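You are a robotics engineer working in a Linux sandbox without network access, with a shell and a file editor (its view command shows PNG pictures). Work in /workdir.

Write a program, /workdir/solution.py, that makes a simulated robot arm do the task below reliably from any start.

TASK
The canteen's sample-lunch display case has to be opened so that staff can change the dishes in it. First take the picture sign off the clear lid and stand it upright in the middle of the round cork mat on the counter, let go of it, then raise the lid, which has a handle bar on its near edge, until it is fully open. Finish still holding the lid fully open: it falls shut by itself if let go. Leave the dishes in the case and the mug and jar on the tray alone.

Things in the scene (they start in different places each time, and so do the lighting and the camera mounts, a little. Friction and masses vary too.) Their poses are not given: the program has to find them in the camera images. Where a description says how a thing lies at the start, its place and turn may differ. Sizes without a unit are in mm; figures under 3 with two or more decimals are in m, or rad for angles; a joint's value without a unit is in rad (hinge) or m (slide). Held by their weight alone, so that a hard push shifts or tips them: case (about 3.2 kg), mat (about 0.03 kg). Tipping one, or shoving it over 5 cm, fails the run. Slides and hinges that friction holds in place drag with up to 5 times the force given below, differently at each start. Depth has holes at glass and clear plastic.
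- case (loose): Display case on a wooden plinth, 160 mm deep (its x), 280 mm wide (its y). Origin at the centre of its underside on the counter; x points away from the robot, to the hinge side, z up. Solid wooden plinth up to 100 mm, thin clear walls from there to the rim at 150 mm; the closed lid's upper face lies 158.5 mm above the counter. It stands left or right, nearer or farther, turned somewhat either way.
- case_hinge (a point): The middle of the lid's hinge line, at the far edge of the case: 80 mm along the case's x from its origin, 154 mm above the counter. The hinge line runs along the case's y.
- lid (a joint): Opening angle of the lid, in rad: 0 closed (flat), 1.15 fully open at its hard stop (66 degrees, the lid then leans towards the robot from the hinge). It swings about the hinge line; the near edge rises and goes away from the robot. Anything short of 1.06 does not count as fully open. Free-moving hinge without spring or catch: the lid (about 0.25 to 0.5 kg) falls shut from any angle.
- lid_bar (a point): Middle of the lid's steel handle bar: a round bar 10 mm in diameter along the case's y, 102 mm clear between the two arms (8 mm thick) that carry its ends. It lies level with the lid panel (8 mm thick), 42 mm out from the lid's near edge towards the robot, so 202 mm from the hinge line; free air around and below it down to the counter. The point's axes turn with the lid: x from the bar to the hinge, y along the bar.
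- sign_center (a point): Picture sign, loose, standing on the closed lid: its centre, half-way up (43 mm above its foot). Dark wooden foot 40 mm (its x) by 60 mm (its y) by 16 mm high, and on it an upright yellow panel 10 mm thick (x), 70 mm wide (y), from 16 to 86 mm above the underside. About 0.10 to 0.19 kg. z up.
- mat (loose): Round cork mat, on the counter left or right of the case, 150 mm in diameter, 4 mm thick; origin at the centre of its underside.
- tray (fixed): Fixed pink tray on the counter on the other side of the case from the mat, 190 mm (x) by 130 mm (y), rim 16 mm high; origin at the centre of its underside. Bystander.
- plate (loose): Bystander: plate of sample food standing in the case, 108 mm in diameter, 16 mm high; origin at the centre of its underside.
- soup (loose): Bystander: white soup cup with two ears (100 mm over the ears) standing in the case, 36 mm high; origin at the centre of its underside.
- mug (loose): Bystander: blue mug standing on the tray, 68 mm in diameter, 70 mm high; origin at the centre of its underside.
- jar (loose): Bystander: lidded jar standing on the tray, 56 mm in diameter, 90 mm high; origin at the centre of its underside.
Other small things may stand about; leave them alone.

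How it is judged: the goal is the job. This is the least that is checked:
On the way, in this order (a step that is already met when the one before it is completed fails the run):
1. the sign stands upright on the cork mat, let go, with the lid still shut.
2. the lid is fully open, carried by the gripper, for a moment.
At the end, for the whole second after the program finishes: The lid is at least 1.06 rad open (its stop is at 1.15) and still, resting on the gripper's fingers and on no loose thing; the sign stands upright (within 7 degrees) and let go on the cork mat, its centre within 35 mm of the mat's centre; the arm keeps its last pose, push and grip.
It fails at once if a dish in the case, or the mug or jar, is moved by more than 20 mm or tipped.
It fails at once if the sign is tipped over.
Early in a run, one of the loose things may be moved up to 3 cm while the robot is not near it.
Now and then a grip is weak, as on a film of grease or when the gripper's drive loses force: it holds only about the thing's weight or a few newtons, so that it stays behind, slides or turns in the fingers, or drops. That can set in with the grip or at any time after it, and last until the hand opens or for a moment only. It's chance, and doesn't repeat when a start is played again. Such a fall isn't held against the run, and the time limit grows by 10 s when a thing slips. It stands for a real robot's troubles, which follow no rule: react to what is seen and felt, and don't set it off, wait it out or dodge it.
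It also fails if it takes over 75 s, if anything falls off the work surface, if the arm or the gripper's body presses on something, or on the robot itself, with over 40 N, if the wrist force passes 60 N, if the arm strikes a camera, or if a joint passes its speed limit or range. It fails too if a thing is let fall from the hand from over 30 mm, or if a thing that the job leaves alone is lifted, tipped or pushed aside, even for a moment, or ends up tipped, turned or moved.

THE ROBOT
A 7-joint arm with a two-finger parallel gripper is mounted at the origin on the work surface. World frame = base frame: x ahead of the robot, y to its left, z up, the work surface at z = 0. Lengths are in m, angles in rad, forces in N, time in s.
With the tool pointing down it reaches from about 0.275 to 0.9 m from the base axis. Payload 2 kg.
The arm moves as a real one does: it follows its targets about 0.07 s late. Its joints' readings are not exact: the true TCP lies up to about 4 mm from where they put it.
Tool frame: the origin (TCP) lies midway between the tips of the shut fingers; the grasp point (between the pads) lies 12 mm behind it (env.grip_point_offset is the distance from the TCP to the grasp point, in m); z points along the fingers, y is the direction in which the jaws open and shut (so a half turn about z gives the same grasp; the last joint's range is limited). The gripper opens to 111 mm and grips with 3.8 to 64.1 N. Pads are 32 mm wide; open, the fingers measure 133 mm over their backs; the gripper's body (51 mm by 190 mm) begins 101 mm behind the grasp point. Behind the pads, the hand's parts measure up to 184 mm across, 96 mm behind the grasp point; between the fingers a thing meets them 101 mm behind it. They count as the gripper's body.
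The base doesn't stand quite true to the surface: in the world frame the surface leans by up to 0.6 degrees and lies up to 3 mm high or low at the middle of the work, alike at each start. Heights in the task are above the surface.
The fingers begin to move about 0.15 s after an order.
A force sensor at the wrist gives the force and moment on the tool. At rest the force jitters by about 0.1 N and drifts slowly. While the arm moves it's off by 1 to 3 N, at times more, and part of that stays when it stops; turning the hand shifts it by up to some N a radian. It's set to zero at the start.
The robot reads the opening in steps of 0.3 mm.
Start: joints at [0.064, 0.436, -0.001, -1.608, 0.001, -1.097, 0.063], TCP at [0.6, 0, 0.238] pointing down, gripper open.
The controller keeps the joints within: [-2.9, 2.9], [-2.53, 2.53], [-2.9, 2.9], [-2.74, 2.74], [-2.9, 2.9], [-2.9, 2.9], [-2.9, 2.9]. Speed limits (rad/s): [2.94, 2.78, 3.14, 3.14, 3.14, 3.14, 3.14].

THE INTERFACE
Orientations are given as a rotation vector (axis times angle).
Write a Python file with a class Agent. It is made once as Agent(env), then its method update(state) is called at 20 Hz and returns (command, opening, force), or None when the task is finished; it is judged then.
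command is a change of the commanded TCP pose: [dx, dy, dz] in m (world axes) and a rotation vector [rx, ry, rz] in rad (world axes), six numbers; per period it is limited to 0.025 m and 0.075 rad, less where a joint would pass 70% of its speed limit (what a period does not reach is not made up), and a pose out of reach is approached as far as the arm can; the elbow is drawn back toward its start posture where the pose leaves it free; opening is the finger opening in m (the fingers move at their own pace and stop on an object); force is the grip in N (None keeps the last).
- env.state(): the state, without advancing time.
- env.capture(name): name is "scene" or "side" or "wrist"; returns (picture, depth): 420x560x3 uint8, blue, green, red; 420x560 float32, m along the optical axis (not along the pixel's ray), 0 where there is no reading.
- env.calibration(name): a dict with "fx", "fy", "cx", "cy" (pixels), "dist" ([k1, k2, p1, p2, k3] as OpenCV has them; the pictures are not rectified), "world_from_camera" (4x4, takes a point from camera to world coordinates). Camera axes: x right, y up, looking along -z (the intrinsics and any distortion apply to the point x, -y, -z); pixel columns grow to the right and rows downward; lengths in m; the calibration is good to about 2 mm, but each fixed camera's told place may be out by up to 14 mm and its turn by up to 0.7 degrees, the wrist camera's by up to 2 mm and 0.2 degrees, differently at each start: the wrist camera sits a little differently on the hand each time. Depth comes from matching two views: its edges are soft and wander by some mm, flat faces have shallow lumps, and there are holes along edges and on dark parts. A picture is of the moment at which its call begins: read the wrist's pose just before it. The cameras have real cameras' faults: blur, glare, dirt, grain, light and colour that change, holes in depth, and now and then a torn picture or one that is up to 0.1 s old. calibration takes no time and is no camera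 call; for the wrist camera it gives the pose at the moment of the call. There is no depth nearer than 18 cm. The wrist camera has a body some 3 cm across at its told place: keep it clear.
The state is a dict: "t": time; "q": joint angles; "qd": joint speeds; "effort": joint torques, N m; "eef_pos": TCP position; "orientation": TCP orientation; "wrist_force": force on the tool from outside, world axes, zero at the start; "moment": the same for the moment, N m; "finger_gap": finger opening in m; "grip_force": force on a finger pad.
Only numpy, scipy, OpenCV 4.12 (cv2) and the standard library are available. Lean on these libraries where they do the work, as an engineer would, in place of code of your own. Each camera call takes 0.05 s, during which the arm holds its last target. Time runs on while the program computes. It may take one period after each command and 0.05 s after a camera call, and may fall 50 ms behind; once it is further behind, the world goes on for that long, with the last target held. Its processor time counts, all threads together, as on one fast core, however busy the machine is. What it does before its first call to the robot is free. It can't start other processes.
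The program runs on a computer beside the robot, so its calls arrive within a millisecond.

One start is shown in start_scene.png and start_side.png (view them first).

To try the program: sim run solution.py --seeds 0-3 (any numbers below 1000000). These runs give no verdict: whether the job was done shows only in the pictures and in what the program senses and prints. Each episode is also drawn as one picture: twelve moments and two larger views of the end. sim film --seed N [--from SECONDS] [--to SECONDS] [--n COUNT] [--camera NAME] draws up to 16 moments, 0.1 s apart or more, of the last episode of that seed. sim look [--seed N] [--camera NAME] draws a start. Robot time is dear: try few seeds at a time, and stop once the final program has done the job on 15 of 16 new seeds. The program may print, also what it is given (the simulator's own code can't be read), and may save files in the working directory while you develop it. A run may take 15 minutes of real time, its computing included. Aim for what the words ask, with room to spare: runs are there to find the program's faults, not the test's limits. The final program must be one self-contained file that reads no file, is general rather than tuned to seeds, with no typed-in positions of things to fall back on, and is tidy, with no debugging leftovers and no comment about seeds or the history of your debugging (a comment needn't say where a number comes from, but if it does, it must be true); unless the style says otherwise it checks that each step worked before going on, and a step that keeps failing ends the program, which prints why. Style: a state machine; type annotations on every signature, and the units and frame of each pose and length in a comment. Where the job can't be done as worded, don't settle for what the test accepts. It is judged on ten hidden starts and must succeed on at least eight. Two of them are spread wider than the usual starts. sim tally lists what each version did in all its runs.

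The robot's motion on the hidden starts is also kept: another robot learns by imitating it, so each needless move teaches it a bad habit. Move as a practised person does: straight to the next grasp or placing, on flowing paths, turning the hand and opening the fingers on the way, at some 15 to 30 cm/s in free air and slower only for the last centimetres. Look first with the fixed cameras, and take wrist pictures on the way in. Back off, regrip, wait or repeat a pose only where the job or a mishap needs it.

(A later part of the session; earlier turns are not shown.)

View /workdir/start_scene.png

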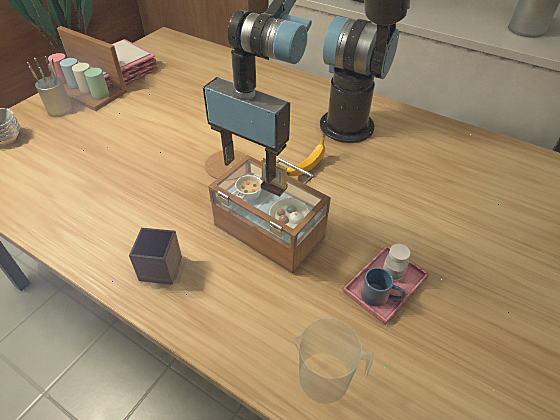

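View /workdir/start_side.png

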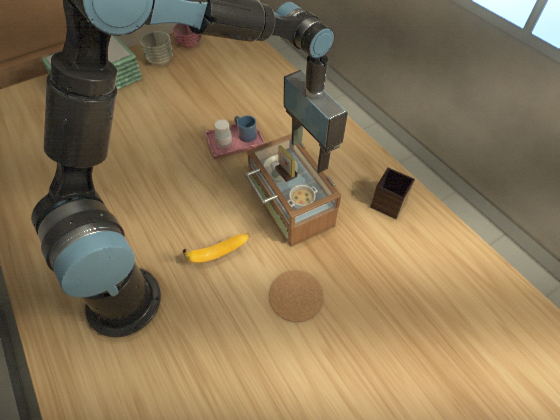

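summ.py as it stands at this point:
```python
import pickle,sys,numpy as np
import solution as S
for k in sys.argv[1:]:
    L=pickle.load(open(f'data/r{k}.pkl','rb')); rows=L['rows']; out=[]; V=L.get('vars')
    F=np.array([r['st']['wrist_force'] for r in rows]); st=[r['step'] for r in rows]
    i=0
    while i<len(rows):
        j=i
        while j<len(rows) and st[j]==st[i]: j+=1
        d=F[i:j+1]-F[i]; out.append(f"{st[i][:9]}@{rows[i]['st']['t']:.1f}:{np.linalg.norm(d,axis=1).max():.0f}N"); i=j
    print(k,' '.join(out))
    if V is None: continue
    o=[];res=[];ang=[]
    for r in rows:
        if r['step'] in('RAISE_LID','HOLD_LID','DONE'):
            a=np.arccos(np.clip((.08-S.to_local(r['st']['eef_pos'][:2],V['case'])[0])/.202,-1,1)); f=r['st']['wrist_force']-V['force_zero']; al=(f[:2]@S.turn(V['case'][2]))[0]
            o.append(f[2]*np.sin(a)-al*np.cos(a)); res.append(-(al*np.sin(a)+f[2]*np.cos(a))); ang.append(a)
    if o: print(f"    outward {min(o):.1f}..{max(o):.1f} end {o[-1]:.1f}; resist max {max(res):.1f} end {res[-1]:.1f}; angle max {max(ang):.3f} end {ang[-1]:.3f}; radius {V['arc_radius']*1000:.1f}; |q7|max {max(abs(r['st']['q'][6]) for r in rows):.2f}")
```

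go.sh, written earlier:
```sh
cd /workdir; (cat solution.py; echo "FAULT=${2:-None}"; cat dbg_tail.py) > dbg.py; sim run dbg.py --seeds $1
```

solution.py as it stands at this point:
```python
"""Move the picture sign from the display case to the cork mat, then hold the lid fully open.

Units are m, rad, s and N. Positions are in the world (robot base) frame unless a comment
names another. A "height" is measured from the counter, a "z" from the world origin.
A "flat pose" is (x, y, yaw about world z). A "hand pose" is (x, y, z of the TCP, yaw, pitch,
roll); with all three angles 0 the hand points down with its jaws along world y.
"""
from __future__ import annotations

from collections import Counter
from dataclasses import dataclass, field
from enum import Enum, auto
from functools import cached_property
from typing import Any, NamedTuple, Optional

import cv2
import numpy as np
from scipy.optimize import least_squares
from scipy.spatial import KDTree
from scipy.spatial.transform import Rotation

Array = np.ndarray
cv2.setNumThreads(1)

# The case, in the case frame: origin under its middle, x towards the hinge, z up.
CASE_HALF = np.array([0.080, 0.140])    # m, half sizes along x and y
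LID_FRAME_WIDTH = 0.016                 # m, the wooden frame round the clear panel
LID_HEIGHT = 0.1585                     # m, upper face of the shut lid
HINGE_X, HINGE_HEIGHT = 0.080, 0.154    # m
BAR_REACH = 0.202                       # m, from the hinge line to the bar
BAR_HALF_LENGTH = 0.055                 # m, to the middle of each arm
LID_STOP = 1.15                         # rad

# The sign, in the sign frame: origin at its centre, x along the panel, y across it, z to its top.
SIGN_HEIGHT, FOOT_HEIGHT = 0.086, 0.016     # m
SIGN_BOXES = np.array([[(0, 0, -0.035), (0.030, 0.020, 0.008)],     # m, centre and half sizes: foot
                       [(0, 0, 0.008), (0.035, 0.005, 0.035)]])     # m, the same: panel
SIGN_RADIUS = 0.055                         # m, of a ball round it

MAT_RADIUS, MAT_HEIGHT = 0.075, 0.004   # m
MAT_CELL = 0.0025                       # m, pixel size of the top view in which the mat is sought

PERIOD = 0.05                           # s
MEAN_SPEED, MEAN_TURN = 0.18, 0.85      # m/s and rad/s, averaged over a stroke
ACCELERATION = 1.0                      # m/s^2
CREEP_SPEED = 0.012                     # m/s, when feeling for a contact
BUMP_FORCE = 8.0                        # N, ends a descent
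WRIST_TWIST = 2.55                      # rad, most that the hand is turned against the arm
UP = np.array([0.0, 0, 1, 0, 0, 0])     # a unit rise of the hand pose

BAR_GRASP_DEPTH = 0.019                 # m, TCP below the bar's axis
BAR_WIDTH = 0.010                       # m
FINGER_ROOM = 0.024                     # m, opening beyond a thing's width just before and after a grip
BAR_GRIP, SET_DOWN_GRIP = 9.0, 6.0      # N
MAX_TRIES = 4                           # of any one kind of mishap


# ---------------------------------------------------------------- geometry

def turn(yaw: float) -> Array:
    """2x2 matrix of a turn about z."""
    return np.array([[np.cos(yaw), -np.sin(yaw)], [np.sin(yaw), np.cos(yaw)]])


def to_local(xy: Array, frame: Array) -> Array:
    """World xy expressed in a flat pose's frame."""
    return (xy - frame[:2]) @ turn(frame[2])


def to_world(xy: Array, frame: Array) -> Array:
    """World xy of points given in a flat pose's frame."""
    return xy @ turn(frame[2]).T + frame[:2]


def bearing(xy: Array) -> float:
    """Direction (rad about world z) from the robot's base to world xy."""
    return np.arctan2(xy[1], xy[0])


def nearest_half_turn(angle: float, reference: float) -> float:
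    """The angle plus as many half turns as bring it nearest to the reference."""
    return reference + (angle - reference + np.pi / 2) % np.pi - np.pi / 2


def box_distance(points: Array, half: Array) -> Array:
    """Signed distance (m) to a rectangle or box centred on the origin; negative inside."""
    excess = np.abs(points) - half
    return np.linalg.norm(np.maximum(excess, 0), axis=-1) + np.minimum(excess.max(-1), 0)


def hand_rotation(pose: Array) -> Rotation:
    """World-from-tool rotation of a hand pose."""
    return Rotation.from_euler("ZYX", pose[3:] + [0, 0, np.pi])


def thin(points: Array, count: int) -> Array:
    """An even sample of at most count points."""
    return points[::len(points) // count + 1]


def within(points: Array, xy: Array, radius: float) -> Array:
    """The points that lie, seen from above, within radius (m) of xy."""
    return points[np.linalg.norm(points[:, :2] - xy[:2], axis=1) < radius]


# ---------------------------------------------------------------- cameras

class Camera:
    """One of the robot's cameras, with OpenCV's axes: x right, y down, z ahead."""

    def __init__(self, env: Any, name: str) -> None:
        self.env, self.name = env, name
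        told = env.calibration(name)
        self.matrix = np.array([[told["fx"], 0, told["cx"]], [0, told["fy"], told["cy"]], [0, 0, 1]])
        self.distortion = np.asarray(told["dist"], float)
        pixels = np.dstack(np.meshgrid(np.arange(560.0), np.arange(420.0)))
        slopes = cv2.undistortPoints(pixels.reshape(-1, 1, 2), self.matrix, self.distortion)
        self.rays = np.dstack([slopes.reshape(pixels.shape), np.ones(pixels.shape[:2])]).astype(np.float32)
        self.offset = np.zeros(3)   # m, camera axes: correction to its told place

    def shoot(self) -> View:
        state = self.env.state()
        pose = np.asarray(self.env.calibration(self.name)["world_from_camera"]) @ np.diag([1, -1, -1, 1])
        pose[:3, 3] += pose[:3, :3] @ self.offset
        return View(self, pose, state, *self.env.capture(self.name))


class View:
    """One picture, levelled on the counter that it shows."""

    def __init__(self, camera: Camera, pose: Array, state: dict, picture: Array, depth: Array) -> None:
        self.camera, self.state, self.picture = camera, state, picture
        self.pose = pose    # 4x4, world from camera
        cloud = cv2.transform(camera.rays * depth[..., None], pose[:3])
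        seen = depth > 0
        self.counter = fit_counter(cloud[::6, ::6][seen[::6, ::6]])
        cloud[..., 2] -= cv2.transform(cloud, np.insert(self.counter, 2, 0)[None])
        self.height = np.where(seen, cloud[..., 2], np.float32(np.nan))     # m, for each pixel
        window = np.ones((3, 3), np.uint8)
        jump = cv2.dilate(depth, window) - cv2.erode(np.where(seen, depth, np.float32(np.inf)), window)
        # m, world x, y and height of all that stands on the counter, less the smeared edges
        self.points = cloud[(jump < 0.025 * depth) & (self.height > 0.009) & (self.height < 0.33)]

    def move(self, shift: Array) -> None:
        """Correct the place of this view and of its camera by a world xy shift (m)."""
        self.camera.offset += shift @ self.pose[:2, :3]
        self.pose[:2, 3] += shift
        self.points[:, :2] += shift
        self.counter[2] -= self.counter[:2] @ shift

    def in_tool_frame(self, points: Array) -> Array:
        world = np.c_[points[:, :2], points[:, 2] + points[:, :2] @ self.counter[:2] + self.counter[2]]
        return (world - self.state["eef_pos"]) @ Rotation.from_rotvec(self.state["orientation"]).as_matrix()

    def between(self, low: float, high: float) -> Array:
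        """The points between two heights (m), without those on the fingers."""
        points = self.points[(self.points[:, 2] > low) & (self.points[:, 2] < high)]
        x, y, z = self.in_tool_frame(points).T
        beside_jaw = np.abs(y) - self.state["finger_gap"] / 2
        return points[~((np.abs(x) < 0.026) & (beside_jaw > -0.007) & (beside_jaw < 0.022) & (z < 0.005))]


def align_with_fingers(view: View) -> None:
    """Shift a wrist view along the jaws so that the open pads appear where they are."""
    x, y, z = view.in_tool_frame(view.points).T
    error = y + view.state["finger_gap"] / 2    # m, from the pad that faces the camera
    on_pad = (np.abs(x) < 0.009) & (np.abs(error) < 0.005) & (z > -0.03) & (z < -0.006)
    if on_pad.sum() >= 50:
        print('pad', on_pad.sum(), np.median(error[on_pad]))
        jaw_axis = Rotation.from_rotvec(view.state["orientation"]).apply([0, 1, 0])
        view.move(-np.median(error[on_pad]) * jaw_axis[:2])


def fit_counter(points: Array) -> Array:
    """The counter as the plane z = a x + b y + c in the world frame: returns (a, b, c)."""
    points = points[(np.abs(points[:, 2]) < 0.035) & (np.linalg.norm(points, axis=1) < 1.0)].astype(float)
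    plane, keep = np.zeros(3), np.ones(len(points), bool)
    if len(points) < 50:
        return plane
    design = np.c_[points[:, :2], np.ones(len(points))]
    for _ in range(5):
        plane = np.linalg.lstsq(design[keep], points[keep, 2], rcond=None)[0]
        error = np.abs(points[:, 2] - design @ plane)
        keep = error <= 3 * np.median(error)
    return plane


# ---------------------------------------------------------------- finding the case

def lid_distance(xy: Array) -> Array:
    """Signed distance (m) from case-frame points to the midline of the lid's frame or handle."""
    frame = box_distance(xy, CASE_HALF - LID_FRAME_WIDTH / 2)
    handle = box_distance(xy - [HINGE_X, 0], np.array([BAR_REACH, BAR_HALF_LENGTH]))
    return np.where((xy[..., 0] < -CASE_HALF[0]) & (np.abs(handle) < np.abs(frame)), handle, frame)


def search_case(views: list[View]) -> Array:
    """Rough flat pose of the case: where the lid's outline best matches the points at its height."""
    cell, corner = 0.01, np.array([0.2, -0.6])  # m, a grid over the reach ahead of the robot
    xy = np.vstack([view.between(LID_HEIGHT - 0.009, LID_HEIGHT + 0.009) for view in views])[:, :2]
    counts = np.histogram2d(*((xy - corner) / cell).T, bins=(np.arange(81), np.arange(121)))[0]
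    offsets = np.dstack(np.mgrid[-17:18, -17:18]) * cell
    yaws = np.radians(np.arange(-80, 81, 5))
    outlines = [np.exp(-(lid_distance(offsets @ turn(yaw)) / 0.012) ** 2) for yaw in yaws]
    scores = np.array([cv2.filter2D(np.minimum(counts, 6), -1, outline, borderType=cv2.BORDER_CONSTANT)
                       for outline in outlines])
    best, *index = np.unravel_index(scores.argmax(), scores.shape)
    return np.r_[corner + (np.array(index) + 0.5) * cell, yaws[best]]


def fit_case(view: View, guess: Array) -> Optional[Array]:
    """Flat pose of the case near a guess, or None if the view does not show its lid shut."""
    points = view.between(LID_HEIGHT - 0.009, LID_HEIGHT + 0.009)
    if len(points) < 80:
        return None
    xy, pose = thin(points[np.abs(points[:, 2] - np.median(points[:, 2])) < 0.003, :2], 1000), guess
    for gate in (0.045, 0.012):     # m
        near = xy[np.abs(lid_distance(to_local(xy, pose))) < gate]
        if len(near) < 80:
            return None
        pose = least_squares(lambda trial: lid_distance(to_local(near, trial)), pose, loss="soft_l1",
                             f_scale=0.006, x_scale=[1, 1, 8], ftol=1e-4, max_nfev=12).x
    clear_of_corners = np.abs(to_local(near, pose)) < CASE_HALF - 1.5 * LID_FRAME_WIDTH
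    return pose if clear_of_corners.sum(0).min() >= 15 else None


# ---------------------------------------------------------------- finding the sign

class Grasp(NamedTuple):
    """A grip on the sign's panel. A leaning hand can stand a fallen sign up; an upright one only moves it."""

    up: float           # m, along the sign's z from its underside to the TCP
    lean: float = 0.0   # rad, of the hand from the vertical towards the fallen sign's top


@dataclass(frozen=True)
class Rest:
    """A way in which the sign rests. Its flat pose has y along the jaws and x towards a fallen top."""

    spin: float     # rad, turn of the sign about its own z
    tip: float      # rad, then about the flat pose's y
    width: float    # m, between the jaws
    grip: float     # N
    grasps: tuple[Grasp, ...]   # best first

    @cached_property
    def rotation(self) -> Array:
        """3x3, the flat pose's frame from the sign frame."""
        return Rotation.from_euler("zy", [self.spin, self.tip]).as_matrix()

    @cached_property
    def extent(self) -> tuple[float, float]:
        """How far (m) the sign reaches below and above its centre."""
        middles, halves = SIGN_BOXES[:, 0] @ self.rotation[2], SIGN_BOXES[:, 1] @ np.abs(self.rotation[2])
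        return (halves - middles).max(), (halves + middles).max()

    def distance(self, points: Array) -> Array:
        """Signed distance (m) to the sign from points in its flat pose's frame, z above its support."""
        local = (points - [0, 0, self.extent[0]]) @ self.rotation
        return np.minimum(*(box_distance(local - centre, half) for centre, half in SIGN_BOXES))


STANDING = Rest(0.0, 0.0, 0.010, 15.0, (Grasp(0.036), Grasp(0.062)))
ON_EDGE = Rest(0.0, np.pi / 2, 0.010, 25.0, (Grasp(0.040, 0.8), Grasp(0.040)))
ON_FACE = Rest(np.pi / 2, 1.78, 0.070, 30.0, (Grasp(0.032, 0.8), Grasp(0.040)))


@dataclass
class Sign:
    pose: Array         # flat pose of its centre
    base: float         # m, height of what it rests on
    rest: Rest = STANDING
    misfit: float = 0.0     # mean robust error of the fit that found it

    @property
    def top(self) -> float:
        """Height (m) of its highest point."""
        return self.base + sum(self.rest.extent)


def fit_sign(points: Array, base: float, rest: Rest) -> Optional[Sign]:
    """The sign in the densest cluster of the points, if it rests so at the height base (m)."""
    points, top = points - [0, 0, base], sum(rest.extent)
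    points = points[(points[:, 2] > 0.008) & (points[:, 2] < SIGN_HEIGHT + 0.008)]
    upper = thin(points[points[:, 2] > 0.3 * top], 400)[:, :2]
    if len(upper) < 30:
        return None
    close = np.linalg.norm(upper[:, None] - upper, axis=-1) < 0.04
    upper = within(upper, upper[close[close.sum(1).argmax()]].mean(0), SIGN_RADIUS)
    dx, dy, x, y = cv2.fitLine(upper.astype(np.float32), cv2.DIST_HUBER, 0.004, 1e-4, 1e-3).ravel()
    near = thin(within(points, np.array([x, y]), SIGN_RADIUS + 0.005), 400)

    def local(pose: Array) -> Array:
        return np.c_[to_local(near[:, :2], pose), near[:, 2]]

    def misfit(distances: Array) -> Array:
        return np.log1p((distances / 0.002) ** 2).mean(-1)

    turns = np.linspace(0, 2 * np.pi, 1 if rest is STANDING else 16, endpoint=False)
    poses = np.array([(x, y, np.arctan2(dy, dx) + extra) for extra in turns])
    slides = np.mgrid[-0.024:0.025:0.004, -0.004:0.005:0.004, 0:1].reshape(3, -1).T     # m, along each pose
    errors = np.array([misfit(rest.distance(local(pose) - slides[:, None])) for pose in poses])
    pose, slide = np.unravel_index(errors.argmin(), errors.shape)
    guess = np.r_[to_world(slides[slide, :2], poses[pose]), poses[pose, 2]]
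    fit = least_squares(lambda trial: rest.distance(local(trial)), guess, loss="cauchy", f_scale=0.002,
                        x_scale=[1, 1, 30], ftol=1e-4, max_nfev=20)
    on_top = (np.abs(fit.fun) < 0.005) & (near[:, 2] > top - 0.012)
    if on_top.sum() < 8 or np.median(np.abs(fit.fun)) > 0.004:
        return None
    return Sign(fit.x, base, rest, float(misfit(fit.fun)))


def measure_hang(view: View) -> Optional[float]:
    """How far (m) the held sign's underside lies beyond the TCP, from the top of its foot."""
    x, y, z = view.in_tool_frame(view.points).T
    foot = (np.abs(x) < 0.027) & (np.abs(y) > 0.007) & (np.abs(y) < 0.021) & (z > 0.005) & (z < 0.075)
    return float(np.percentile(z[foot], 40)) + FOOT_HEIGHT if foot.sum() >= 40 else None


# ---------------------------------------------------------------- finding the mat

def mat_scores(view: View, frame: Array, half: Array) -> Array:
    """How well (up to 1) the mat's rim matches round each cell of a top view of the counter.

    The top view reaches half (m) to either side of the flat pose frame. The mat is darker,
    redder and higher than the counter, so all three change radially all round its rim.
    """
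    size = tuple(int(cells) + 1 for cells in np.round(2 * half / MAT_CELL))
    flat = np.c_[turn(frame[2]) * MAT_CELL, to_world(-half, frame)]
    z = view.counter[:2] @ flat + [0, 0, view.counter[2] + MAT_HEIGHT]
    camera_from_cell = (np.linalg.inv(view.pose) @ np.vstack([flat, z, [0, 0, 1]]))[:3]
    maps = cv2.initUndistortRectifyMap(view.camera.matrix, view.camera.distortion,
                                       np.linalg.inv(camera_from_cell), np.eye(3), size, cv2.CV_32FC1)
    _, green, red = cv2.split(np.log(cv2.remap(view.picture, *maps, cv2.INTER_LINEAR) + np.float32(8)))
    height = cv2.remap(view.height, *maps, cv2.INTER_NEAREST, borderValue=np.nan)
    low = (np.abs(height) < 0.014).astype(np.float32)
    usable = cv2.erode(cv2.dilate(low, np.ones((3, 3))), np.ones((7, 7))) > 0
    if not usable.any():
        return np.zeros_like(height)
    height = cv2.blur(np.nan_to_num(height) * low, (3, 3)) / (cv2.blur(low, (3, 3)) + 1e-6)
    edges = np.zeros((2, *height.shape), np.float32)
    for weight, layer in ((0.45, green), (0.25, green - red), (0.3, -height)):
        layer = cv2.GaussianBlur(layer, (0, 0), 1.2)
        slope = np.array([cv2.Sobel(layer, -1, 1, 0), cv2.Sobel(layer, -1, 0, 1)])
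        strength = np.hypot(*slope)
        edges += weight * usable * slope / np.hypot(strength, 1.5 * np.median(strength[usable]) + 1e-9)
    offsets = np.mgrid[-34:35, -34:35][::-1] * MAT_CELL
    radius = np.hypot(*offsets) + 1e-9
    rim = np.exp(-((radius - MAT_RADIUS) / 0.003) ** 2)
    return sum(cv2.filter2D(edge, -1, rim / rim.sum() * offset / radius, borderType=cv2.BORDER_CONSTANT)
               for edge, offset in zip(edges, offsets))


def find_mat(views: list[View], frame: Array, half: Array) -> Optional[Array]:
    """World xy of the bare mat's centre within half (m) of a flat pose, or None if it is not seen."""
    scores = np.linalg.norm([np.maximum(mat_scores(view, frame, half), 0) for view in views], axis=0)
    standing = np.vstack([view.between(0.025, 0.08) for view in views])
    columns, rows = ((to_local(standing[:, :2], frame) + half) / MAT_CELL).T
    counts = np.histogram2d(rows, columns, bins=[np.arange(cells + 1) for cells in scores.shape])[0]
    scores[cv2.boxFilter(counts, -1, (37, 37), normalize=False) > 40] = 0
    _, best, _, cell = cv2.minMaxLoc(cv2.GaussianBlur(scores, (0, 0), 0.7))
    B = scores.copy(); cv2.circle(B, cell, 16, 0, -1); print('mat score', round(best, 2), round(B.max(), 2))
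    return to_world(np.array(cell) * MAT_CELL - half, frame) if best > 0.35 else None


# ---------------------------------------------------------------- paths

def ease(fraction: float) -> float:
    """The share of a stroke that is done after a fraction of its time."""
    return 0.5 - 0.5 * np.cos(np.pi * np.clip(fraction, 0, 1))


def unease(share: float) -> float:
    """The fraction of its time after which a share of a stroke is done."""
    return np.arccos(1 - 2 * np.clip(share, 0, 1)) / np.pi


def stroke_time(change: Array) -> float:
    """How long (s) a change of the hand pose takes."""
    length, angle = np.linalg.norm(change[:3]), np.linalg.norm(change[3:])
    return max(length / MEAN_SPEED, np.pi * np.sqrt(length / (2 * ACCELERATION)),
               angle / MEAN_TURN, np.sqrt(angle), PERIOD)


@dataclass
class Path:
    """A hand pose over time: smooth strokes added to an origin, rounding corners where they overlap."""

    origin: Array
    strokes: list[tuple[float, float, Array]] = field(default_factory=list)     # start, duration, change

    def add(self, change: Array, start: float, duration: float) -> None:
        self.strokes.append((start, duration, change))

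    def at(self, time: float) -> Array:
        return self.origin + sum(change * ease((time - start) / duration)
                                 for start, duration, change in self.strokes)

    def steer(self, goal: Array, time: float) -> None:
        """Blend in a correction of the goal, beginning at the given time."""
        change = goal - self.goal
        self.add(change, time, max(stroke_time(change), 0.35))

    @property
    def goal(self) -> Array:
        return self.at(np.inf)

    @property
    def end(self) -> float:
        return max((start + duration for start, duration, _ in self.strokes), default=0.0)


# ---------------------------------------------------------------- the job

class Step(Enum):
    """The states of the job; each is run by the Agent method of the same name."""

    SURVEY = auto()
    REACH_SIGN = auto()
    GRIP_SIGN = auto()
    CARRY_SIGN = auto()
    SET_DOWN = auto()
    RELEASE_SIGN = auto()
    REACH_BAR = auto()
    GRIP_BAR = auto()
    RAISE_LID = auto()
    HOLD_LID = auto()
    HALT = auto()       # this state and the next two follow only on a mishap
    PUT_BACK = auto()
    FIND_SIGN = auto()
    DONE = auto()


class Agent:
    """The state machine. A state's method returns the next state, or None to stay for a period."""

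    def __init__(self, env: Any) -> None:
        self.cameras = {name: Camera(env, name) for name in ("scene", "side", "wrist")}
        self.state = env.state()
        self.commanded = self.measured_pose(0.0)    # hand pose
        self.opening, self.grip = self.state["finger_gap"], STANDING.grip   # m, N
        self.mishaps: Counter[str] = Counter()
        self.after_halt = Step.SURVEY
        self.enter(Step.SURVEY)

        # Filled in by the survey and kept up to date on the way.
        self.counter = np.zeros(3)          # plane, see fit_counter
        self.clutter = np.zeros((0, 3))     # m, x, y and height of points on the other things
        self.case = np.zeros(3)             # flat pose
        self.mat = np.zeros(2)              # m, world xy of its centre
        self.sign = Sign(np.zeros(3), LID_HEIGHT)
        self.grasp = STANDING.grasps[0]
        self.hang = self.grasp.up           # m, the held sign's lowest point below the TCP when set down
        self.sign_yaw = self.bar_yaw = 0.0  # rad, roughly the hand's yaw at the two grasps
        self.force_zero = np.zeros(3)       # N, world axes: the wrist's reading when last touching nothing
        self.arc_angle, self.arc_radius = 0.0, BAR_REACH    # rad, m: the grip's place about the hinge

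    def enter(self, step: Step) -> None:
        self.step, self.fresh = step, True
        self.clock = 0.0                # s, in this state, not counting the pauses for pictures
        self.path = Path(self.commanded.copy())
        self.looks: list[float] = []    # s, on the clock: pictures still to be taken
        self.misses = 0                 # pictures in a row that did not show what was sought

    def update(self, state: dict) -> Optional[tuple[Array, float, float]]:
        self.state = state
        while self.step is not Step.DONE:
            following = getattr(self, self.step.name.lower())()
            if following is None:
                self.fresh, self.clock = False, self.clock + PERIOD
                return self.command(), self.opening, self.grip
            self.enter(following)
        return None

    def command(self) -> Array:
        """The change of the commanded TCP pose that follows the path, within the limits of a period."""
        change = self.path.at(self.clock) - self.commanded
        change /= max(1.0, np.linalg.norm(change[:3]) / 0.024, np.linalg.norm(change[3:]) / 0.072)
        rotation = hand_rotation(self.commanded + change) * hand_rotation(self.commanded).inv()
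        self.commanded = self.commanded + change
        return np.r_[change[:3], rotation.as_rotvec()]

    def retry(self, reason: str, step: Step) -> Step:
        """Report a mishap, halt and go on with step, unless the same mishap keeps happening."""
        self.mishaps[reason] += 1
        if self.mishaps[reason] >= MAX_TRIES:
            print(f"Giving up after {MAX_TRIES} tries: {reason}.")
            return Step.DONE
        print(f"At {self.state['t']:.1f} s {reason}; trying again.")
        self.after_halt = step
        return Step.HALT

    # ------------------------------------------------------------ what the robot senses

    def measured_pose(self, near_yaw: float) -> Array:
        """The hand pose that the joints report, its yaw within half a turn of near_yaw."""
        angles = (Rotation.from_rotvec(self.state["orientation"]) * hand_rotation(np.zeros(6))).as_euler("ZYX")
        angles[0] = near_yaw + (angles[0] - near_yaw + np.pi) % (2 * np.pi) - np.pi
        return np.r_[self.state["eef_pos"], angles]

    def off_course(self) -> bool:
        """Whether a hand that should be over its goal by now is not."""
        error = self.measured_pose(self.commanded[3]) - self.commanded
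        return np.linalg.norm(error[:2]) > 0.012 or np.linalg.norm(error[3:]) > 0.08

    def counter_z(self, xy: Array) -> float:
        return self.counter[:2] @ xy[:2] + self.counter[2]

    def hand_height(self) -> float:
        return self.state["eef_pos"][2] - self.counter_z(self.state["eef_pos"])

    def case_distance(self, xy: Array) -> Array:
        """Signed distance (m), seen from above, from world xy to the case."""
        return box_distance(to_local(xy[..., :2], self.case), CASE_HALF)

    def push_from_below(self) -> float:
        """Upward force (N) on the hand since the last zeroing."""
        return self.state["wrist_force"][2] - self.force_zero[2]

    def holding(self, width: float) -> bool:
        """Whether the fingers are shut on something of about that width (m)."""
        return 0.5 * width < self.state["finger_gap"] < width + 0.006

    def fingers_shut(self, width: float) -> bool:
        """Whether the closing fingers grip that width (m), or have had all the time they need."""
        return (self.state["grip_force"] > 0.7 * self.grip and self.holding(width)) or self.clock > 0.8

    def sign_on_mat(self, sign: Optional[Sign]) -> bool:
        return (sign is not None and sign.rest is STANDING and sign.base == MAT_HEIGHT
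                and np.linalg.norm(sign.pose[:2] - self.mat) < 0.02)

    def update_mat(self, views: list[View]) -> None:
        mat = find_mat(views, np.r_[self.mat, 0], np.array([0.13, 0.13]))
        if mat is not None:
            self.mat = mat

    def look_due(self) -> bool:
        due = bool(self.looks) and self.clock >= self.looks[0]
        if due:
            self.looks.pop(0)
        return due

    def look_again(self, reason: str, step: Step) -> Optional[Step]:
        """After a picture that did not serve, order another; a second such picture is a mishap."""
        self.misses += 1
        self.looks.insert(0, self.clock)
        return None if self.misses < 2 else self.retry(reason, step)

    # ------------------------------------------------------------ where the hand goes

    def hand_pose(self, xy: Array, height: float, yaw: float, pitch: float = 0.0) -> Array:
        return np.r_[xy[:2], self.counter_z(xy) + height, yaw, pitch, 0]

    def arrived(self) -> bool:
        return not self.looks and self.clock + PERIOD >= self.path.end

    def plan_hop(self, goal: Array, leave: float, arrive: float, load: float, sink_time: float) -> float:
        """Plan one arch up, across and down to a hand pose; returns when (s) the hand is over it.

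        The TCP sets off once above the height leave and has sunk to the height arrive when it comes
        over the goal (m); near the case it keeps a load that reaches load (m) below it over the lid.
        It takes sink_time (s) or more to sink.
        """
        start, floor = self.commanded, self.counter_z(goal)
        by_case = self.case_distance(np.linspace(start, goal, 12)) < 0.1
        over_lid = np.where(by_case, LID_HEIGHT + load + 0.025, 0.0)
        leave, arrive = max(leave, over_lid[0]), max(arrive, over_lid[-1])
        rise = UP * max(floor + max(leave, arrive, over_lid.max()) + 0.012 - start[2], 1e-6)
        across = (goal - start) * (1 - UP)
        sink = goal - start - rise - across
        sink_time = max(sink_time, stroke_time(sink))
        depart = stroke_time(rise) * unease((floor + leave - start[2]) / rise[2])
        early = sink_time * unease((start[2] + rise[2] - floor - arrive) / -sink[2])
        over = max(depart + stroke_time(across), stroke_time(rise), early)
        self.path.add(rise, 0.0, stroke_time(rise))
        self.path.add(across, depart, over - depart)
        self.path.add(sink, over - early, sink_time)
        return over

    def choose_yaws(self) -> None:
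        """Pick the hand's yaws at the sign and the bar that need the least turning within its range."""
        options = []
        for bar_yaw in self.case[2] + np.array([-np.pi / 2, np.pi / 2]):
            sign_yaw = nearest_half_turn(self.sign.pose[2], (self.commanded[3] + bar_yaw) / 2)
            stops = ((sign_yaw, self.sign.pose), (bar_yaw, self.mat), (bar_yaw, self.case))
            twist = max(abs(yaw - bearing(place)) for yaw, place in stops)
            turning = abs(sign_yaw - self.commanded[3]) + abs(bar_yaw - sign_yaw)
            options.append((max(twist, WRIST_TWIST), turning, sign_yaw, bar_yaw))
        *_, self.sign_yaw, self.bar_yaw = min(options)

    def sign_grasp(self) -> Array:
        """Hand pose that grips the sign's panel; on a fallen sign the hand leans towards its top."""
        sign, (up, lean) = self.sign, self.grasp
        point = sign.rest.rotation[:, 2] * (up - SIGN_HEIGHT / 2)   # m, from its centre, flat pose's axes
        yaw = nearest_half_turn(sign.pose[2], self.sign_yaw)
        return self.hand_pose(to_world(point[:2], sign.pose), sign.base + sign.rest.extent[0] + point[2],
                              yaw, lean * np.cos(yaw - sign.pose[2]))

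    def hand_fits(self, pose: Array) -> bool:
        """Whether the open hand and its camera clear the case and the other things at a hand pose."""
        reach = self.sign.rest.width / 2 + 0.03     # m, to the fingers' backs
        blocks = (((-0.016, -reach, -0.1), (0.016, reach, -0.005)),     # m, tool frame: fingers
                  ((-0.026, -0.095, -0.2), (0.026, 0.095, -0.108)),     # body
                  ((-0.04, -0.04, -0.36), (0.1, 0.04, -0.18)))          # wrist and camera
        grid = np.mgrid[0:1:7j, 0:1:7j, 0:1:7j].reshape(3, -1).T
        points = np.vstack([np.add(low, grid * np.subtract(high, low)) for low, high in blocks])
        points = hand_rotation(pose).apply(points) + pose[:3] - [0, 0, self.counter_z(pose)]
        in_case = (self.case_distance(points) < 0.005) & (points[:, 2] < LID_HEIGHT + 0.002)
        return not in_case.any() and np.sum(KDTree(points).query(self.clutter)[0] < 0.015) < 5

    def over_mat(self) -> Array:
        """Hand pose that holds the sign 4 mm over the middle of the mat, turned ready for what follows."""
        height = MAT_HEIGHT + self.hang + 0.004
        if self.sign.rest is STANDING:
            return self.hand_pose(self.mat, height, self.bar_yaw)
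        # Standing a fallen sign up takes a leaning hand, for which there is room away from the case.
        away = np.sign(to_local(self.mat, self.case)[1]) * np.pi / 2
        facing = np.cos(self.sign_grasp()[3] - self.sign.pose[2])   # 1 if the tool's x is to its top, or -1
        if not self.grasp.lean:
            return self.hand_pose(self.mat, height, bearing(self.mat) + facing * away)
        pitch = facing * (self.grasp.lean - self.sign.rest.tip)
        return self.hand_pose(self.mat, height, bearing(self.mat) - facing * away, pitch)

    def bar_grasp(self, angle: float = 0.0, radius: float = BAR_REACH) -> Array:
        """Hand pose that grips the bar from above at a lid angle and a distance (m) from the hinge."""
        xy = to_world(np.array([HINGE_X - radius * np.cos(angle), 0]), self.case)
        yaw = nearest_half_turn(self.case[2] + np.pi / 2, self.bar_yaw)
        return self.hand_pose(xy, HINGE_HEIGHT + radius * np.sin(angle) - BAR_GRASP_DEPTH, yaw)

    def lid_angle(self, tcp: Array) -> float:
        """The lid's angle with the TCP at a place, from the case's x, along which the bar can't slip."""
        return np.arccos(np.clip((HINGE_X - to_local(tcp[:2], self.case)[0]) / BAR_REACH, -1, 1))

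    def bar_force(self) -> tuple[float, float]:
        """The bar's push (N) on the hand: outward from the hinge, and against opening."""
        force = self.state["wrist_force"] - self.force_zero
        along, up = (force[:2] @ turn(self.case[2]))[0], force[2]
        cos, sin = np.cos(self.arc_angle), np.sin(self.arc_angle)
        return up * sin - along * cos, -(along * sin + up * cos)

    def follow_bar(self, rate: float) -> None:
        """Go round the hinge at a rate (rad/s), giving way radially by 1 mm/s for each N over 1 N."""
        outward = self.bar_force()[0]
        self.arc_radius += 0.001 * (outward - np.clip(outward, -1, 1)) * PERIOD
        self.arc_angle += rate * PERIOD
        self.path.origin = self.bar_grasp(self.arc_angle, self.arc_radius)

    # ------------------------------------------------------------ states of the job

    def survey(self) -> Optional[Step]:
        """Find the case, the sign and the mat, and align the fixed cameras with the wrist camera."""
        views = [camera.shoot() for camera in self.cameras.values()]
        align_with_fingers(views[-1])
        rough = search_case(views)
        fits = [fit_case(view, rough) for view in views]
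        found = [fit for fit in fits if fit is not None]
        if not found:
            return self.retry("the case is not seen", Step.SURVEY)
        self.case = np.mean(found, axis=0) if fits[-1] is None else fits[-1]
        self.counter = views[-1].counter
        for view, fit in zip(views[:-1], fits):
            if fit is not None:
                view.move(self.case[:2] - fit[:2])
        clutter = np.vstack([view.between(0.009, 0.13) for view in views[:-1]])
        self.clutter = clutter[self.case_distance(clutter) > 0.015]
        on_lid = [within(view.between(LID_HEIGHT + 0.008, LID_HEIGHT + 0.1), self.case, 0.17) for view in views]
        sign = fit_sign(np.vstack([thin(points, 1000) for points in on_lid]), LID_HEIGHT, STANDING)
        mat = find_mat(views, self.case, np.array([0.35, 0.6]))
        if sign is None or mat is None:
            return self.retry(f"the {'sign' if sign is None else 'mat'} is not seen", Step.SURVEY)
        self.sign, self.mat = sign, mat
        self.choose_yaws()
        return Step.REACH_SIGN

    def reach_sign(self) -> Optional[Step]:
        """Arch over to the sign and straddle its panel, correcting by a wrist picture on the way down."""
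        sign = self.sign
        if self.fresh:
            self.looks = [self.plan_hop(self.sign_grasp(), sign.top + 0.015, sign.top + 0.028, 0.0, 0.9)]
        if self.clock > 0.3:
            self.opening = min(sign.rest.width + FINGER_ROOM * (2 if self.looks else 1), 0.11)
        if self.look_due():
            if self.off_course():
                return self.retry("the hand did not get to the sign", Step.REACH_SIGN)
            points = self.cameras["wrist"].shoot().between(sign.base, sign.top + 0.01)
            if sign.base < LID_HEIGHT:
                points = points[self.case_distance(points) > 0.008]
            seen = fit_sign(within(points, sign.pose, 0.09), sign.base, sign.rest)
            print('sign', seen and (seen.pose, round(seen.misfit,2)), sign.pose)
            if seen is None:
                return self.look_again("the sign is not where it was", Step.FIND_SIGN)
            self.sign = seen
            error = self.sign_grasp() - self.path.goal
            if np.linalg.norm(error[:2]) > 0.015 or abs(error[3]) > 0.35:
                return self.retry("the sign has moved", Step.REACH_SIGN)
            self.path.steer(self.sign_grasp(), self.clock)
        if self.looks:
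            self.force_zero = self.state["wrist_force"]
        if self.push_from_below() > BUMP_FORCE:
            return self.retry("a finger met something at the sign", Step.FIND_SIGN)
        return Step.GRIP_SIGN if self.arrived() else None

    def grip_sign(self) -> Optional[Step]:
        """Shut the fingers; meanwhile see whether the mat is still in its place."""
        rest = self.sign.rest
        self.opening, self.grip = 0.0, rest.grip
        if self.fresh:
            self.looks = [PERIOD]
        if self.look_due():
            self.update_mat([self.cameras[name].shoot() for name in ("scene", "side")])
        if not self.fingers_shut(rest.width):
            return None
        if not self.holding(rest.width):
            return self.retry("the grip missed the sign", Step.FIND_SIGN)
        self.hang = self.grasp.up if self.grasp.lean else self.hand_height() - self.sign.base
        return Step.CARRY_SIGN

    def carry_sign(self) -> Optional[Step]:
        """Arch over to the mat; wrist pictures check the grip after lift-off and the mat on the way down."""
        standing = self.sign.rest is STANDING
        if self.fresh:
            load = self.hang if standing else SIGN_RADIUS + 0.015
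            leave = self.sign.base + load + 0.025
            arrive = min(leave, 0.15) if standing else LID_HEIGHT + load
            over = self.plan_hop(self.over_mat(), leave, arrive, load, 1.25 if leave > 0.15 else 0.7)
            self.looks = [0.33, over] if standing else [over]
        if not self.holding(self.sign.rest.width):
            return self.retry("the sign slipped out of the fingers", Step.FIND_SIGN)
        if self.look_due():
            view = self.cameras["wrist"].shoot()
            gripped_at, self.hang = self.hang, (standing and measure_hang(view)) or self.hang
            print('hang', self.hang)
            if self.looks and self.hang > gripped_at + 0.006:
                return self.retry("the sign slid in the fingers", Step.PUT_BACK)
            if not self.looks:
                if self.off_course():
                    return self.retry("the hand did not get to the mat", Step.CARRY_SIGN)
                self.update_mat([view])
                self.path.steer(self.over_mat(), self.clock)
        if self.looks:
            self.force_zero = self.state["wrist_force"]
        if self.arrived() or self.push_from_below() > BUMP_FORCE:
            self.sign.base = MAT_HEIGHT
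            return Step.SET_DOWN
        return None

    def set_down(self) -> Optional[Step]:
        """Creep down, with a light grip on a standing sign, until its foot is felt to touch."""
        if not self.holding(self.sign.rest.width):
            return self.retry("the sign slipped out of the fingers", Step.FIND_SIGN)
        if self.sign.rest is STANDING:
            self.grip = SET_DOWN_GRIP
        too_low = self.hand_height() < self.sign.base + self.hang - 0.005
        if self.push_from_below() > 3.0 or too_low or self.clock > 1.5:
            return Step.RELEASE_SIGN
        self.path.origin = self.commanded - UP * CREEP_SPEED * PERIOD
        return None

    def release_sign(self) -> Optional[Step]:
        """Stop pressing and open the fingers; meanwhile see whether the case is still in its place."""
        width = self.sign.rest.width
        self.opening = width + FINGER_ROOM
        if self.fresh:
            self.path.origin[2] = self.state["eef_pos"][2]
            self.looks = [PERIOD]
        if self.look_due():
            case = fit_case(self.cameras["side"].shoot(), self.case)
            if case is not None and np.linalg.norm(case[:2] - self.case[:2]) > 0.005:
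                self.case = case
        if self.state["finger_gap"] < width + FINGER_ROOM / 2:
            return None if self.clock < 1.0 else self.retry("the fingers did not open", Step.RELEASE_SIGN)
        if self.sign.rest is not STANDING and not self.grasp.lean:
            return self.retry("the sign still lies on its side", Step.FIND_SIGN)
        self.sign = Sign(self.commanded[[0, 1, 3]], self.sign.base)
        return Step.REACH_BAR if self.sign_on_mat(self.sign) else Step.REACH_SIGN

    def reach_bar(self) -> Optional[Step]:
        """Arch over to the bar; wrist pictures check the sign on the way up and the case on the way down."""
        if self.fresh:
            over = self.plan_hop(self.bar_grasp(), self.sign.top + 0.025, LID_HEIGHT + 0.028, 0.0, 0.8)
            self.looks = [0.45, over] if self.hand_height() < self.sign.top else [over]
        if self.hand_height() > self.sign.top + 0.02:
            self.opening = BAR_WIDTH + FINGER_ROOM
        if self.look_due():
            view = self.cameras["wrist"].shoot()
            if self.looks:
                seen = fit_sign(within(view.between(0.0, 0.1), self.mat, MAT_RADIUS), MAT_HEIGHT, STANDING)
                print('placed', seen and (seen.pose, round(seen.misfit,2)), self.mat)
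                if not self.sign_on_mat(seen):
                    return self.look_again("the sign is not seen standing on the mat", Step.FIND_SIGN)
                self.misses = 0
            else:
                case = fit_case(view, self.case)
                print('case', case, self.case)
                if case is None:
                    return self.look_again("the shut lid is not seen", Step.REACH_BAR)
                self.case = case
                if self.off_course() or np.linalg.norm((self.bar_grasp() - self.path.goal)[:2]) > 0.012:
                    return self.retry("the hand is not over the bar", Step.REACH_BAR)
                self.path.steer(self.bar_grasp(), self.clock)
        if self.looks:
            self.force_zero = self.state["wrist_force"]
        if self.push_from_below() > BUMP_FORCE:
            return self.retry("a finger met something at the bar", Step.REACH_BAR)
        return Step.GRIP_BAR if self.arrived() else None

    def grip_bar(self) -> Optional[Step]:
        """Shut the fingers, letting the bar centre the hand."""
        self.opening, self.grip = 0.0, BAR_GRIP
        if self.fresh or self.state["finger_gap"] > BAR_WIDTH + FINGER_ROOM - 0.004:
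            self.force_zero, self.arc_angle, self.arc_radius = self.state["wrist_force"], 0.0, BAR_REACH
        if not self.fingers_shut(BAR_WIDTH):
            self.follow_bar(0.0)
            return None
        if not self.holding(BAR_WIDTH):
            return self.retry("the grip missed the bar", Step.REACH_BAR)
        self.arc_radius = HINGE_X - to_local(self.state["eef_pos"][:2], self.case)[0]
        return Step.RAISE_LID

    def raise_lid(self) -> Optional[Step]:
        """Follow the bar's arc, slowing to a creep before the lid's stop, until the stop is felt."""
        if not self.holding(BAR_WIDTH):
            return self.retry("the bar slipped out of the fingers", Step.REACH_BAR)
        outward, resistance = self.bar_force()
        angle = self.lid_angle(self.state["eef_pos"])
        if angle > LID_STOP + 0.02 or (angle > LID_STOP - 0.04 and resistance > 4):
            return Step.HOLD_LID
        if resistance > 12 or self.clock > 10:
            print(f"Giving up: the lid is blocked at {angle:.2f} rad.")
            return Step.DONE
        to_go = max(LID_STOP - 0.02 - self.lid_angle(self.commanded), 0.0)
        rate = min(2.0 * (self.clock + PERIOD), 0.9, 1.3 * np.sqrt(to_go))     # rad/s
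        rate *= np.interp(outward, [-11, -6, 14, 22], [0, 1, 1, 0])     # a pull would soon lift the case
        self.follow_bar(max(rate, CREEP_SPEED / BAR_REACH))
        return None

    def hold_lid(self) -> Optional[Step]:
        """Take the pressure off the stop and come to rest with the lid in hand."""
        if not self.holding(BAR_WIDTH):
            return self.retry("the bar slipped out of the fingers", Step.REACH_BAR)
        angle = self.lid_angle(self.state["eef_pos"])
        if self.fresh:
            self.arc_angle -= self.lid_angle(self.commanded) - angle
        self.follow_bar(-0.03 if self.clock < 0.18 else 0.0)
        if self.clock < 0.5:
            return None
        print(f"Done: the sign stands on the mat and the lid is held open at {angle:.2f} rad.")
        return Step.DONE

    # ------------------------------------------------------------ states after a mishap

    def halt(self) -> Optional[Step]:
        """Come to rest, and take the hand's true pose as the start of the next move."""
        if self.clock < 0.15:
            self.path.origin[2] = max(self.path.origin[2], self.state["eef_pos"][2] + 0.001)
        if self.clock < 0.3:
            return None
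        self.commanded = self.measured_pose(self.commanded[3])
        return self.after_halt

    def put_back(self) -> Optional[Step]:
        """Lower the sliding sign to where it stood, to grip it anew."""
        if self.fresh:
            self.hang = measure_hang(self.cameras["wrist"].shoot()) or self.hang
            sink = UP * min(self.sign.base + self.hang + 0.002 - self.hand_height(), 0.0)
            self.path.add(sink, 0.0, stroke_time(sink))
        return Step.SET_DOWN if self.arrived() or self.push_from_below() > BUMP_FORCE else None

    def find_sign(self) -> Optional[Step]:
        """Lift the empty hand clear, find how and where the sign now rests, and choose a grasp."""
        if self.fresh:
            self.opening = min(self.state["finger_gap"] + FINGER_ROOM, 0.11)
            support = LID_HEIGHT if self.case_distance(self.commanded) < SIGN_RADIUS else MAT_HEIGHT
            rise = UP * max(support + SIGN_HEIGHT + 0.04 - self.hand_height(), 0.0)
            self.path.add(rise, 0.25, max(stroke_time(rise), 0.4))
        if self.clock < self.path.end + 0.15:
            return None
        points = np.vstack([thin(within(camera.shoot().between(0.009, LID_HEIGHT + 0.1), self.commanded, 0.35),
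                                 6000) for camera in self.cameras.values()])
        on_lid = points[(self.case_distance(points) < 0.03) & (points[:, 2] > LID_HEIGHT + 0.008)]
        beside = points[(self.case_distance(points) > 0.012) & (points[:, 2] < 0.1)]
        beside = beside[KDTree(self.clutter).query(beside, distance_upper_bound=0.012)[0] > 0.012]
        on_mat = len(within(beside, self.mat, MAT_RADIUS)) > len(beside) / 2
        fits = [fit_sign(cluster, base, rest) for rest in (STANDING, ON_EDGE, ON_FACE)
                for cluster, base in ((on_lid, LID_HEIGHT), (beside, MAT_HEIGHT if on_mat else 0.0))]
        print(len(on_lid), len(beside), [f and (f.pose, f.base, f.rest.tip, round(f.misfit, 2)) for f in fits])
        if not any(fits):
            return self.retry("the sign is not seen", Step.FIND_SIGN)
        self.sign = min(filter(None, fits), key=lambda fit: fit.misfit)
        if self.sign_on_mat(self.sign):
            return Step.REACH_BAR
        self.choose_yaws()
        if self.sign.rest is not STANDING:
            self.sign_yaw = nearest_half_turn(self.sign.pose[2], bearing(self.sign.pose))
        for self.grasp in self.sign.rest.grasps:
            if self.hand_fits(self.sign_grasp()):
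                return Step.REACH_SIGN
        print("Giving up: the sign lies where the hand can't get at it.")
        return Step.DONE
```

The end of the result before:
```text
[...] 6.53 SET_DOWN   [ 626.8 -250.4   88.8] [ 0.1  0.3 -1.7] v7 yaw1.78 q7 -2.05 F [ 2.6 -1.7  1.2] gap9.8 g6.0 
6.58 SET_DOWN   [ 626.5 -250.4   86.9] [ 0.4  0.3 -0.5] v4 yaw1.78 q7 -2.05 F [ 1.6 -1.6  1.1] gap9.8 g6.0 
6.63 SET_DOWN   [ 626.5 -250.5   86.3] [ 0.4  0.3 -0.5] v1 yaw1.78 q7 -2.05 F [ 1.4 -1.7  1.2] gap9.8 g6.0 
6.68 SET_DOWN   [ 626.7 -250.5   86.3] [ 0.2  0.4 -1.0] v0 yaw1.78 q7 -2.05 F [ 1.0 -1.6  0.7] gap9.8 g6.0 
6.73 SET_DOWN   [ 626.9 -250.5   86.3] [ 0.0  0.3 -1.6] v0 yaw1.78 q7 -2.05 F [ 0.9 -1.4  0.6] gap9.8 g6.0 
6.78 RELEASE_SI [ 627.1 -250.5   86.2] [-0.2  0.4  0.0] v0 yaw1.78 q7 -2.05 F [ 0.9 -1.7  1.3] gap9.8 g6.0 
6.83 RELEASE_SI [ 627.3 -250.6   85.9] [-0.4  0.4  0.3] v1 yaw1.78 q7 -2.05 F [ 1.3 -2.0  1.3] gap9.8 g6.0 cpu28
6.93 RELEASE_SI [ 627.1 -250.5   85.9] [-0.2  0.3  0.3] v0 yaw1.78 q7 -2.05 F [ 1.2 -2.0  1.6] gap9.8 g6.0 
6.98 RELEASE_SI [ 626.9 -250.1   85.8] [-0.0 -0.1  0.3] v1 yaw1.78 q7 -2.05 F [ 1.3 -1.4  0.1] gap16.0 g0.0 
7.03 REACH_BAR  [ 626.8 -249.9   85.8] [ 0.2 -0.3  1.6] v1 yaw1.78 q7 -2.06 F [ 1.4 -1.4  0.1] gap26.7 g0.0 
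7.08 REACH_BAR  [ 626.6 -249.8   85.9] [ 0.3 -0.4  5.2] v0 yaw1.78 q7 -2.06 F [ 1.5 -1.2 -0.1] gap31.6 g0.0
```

```bash
cd /workdir; python3 - <<'E'
s=open('solution.py').read()
def rep(a,b):
    global s
    assert s.count(a)==1,(s.count(a),a); s=s.replace(a,b)
rep('''UP = np.array([0.0, 0, 1, 0, 0, 0])     # a unit rise of the hand pose
''','''UP = np.array([0.0, 0, 1, 0, 0, 0])     # picks the z of a hand pose
TILT = np.array([0.0, 0, 0, 0, 1, 1])   # picks its pitch and roll
''')
rep('''        across = (goal - start) * (1 - UP)
        sink = goal - start - rise - across
''','''        across = (goal - start) * (1 - UP - TILT)
        sink = (goal - start - rise) * UP
''')
rep('''        over = max(depart + stroke_time(across), stroke_time(rise), early)
        self.path.add(rise, 0.0, stroke_time(rise))
        self.path.add(across, depart, over - depart)
''','''        self.path.add(rise, 0.0, stroke_time(rise))
        # A leaning hand straightens before it travels and leans again after, clear of the wrist's singularity.
        for change, overlap in ((-start * TILT, 0.6), (across, 0.25), (goal * TILT, 0.0)):
            if np.abs(change).max() > 1e-4:
                self.path.add(change, depart, stroke_time(change))
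                depart += (1 - overlap) * stroke_time(change)
        over = max(self.path.end, early)
''')
rep('''        """Whether the open hand and its camera clear the case and the other things at a hand pose."""
''','''        """Whether a hand pose is in easy reach and keeps the open hand clear of the other things."""
        wrist = pose[:3] - hand_rotation(pose).apply([0, 0, 0.36])
        if pose[4] and not 0.45 < np.linalg.norm(wrist[:2]) < 0.85:
            return False
''')
rep('''            following = getattr(self, self.step.name.lower())()
''','''            following = self.check_tracking() or getattr(self, self.step.name.lower())()
''')
rep('''    def off_course(self) -> bool:
        """Whether a hand that should be over its goal by now is not."""
        error = self.measured_pose(self.commanded[3]) - self.commanded
        return np.linalg.norm(error[:2]) > 0.012 or np.linalg.norm(error[3:]) > 0.08
''','''    def off_course(self, distance: float = 0.012, angle: float = 0.08) -> bool:
        """Whether the hand is more than a level distance (m) or an angle from its commanded pose."""
        error = self.measured_pose(self.commanded[3]) - self.commanded
        return np.linalg.norm(error[:2]) > distance or np.linalg.norm(error[3:]) > angle

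    def check_tracking(self) -> Optional[Step]:
        """Break off a long move if the hand falls further behind than its lag explains."""
        if self.step in (Step.REACH_SIGN, Step.CARRY_SIGN, Step.REACH_BAR) and self.off_course(0.05, 0.3):
            return self.retry("the arm did not follow its path", self.step)
        return None
''')
rep('''    def update_mat(self, views: list[View]) -> None:
        mat = find_mat(views, np.r_[self.mat, 0], np.array([0.13, 0.13]))
        if mat is not None:
            self.mat = mat
''','''    def update_mat(self, views: list[View]) -> bool:
        """Follow the mat if it has been moved a little; returns whether it was seen."""
        mat = find_mat(views, np.r_[self.mat, 0], np.array([0.13, 0.13]))
        if mat is not None:
            self.mat = mat
        return mat is not None
''')
rep("if best > 0.35 else None","if best > 0.27 * np.sqrt(len(views)) else None")
rep('''                self.update_mat([view])
''','''                if not self.update_mat([view]) and not self.misses:
                    self.misses, self.looks = 1, [self.clock]
''')
rep('''            self.looks = [0.45, over] if self.hand_height() < self.sign.top else [over]
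''','''            at_sign = np.linalg.norm(self.commanded[:2] - self.sign.pose[:2]) < 0.005
            self.looks = [0.45, over] if at_sign else [over]
''')
rep('''        self.sign = Sign(self.commanded[[0, 1, 3]], self.sign.base)
''','''        self.sign, self.grasp = Sign(self.commanded[[0, 1, 3]], self.sign.base), STANDING.grasps[0]
        if self.commanded[4]:
            self.bar_yaw = min(self.case[2] + np.array([-np.pi / 2, np.pi / 2]),
                               key=lambda yaw: abs(yaw - self.commanded[3]))
''')
rep('''        self.sign, self.grasp = Sign(self.commanded[[0, 1, 3]], self.sign.base), STANDING.grasps[0]
        if self.commanded[4]:
            self.bar_yaw = min(self.case[2] + np.array([-np.pi / 2, np.pi / 2]),
                               key=lambda yaw: abs(yaw - self.commanded[3]))
''','''        self.sign = Sign(self.commanded[[0, 1, 3]], self.sign.base)
        self.choose_yaws()
''')
rep('''        if self.clock < 0.5:
            return None
        print(f"Done''','''        if self.clock < (0.5 if abs(self.bar_force()[0]) < 5 else 1.5):
            return None
        print(f"Done''')
open('solution.py','w').write(s)
E
bash go.sh 14-17 "('CARRY_SIGN',1.2,0.4)"; python3 summ.py 16 17 18 19
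```

```text
seed 14: ran (7.11 s, 0.56 s of it while the program computed)
  peaks (forces smoothed over 0.04 s; joint_speed as a share of its limit): {'wrist_N': 4.05, 'joint_speed': 0.54}
  printed:
    data/r17.pkl
    pad 367 4.6654817337690724e-05
    mat score 0.8 0.31
    sign (array([0.5593, 0.0981, 0.0917]), 0.13) [0.5605 0.0987 0.1004]
    mat score 0.79 0.28
    hang 0.035534978961530364
    FAULT at 3.7833
    At 4.4 s the sign slipped out of the fingers; trying again.
    0 2236 [None, None, None, (array([0.4464, 0.2045, 4.6211]), 0.0, 1.5707963267948966, 0.31), None, None]
    Giving up: the sign lies where the hand can't get at it.
seed 15: ran (7.83 s, 0.38 s of it while the program computed)
  peaks (forces smoothed over 0.04 s; joint_speed as a share of its limit): {'wrist_N': 3.8, 'joint_speed': 0.39}
  printed:
    data/r18.pkl
    pad 440 -0.0019745230363350345
    mat score 1.02 0.33
    sign (array([0.5639, 0.0234, 1.3944]), 0.13) [0.5654 0.0218 1.4043]
    mat score 0.97 0.37
    hang 0.03691025709568618
    FAULT at 4.5417
    At 5.2 s the sign slipped out of the fingers; trying again.
    0 518 [None, None, None, (array([ 0.465 ,  0.1374, -1.1238]), 0.0, 1.5707963267948966, 1.17), None, None]
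    Giving up: the sign lies where the hand can't get at it.
seed 16: ran (17.28 s, 0.48 s of it while the program computed)
  peaks (forces smoothed over 0.04 s; joint_speed as a share of its limit): {'wrist_N': 8.29, 'joint_speed': 0.31}
  printed:
    data/r19.pkl
    pad 426 -0.0010573753404620502
    mat score 0.96 0.32
    sign (array([ 0.552 , -0.0582,  0.3123]), 0.24) [ 0.5515 -0.0582  0.2864]
    mat score 0.9 0.25
    hang 0.03491417440558587
    FAULT at 3.6083
    At 4.3 s the sign slipped out of the fingers; trying again.
    4 822 [None, (array([0.5078, 0.1704, 0.9364]), 0.0, 0.0, 1.23), None, (array([0.5074, 0.1732, 0.9607]), 0.0, 1.5707963267948966, 1.61), None, None]
    sign (array([0.5025, 0.1688, 0.7591]), 1.45) [0.5078 0.1704 0.9364]
    mat score 0.75 0.21
    hang 0.056938135065696435
    hang 0.05665456451021271
    mat score 0.14 0.16
    hang 0.056455054493473274
    mat score 0.11 0.12
    placed (array([0.4606, 0.3095, 1.5229]), 0.94) [0.4653 0.2986]
    case [ 0.55   -0.0297  0.0323] [ 0.5486 -0.0267  0.0315]
    Done: the sign stands on the mat and the lid is held open at 1.13 rad.
seed 17: ran (7.92 s, 0.53 s of it while the program computed)
  peaks (forces smoothed over 0.04 s; joint_speed as a share of its limit): {'wrist_N': 4.19, 'joint_speed': 0.39}
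  printed:
    data/r16.pkl
    pad 405 -0.0006135521057902341
    mat score 0.91 0.29
    sign (array([ 0.614 , -0.0112, -1.3061]), 0.09) [ 0.6136 -0.0106 -1.283 ]
    mat score 0.91 0.23
    hang 0.035605456131363546
    FAULT at 4.5833
    At 5.3 s the sign slipped out of the fingers; trying again.
    0 3149 [None, None, None, (array([ 0.5575,  0.0972, -0.4167]), 0.0, 1.5707963267948966, 0.75), None, None]
    Giving up: the sign lies where the hand can't get at it.
seed 14 drawn, picture: /workdir/pics/film_32_14.png
seed 15 drawn, picture: /workdir/pics/film_32_15.png
seed 16 drawn, picture: /workdir/pics/film_32_16.png
seed 17 drawn, picture: /workdir/pics/film_32_17.png
4 run
16 REACH_SIG@0.1:3N GRIP_SIGN@3.1:1N CARRY_SIG@3.4:3N HALT@5.3:6N FIND_SIGN@5.6:1N DONE@6.4:0N
    outward -0.6..-0.6 end -0.6; resist max 0.8 end 0.8; angle max 0.000 end 0.000; radius 202.0; |q7|max 2.16
17 REACH_SIG@0.1:2N GRIP_SIGN@2.3:1N CARRY_SIG@2.6:3N HALT@4.4:4N FIND_SIGN@4.7:1N DONE@5.5:0N
    outward 0.0..0.0 end 0.0; resist max -0.2 end -0.2; angle max 0.790 end 0.790; radius 202.0; |q7|max 1.93
18 REACH_SIG@0.1:2N GRIP_SIGN@3.0:1N CARRY_SIG@3.3:4N HALT@5.2:5N FIND_SIGN@5.5:1N DONE@6.3:0N
    outward -0.6..-0.6 end -0.6; resist max 0.8 end 0.8; angle max 0.634 end 0.634; radius 202.0; |q7|max 1.25
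19 REACH_SIG@0.1:2N GRIP_SIGN@2.1:2N CARRY_SIG@2.4:3N HALT@4.3:2N FIND_SIGN@4.6:1N REACH_SIG@5.4:2N GRIP_SIGN@6.9:1N CARRY_SIG@7.2:11N RELEASE_S@9.7:9N REACH_BAR@9.9:3N GRIP_BAR@12.8:4N RAISE_LID@13.1:11N HOLD_LID@15.4:9N DONE@16.0:0N
    outward -7.8..7.4 end 0.7; resist max 4.3 end 1.2; angle max 1.143 end 1.134; radius 200.4; |q7|max 1.66
```

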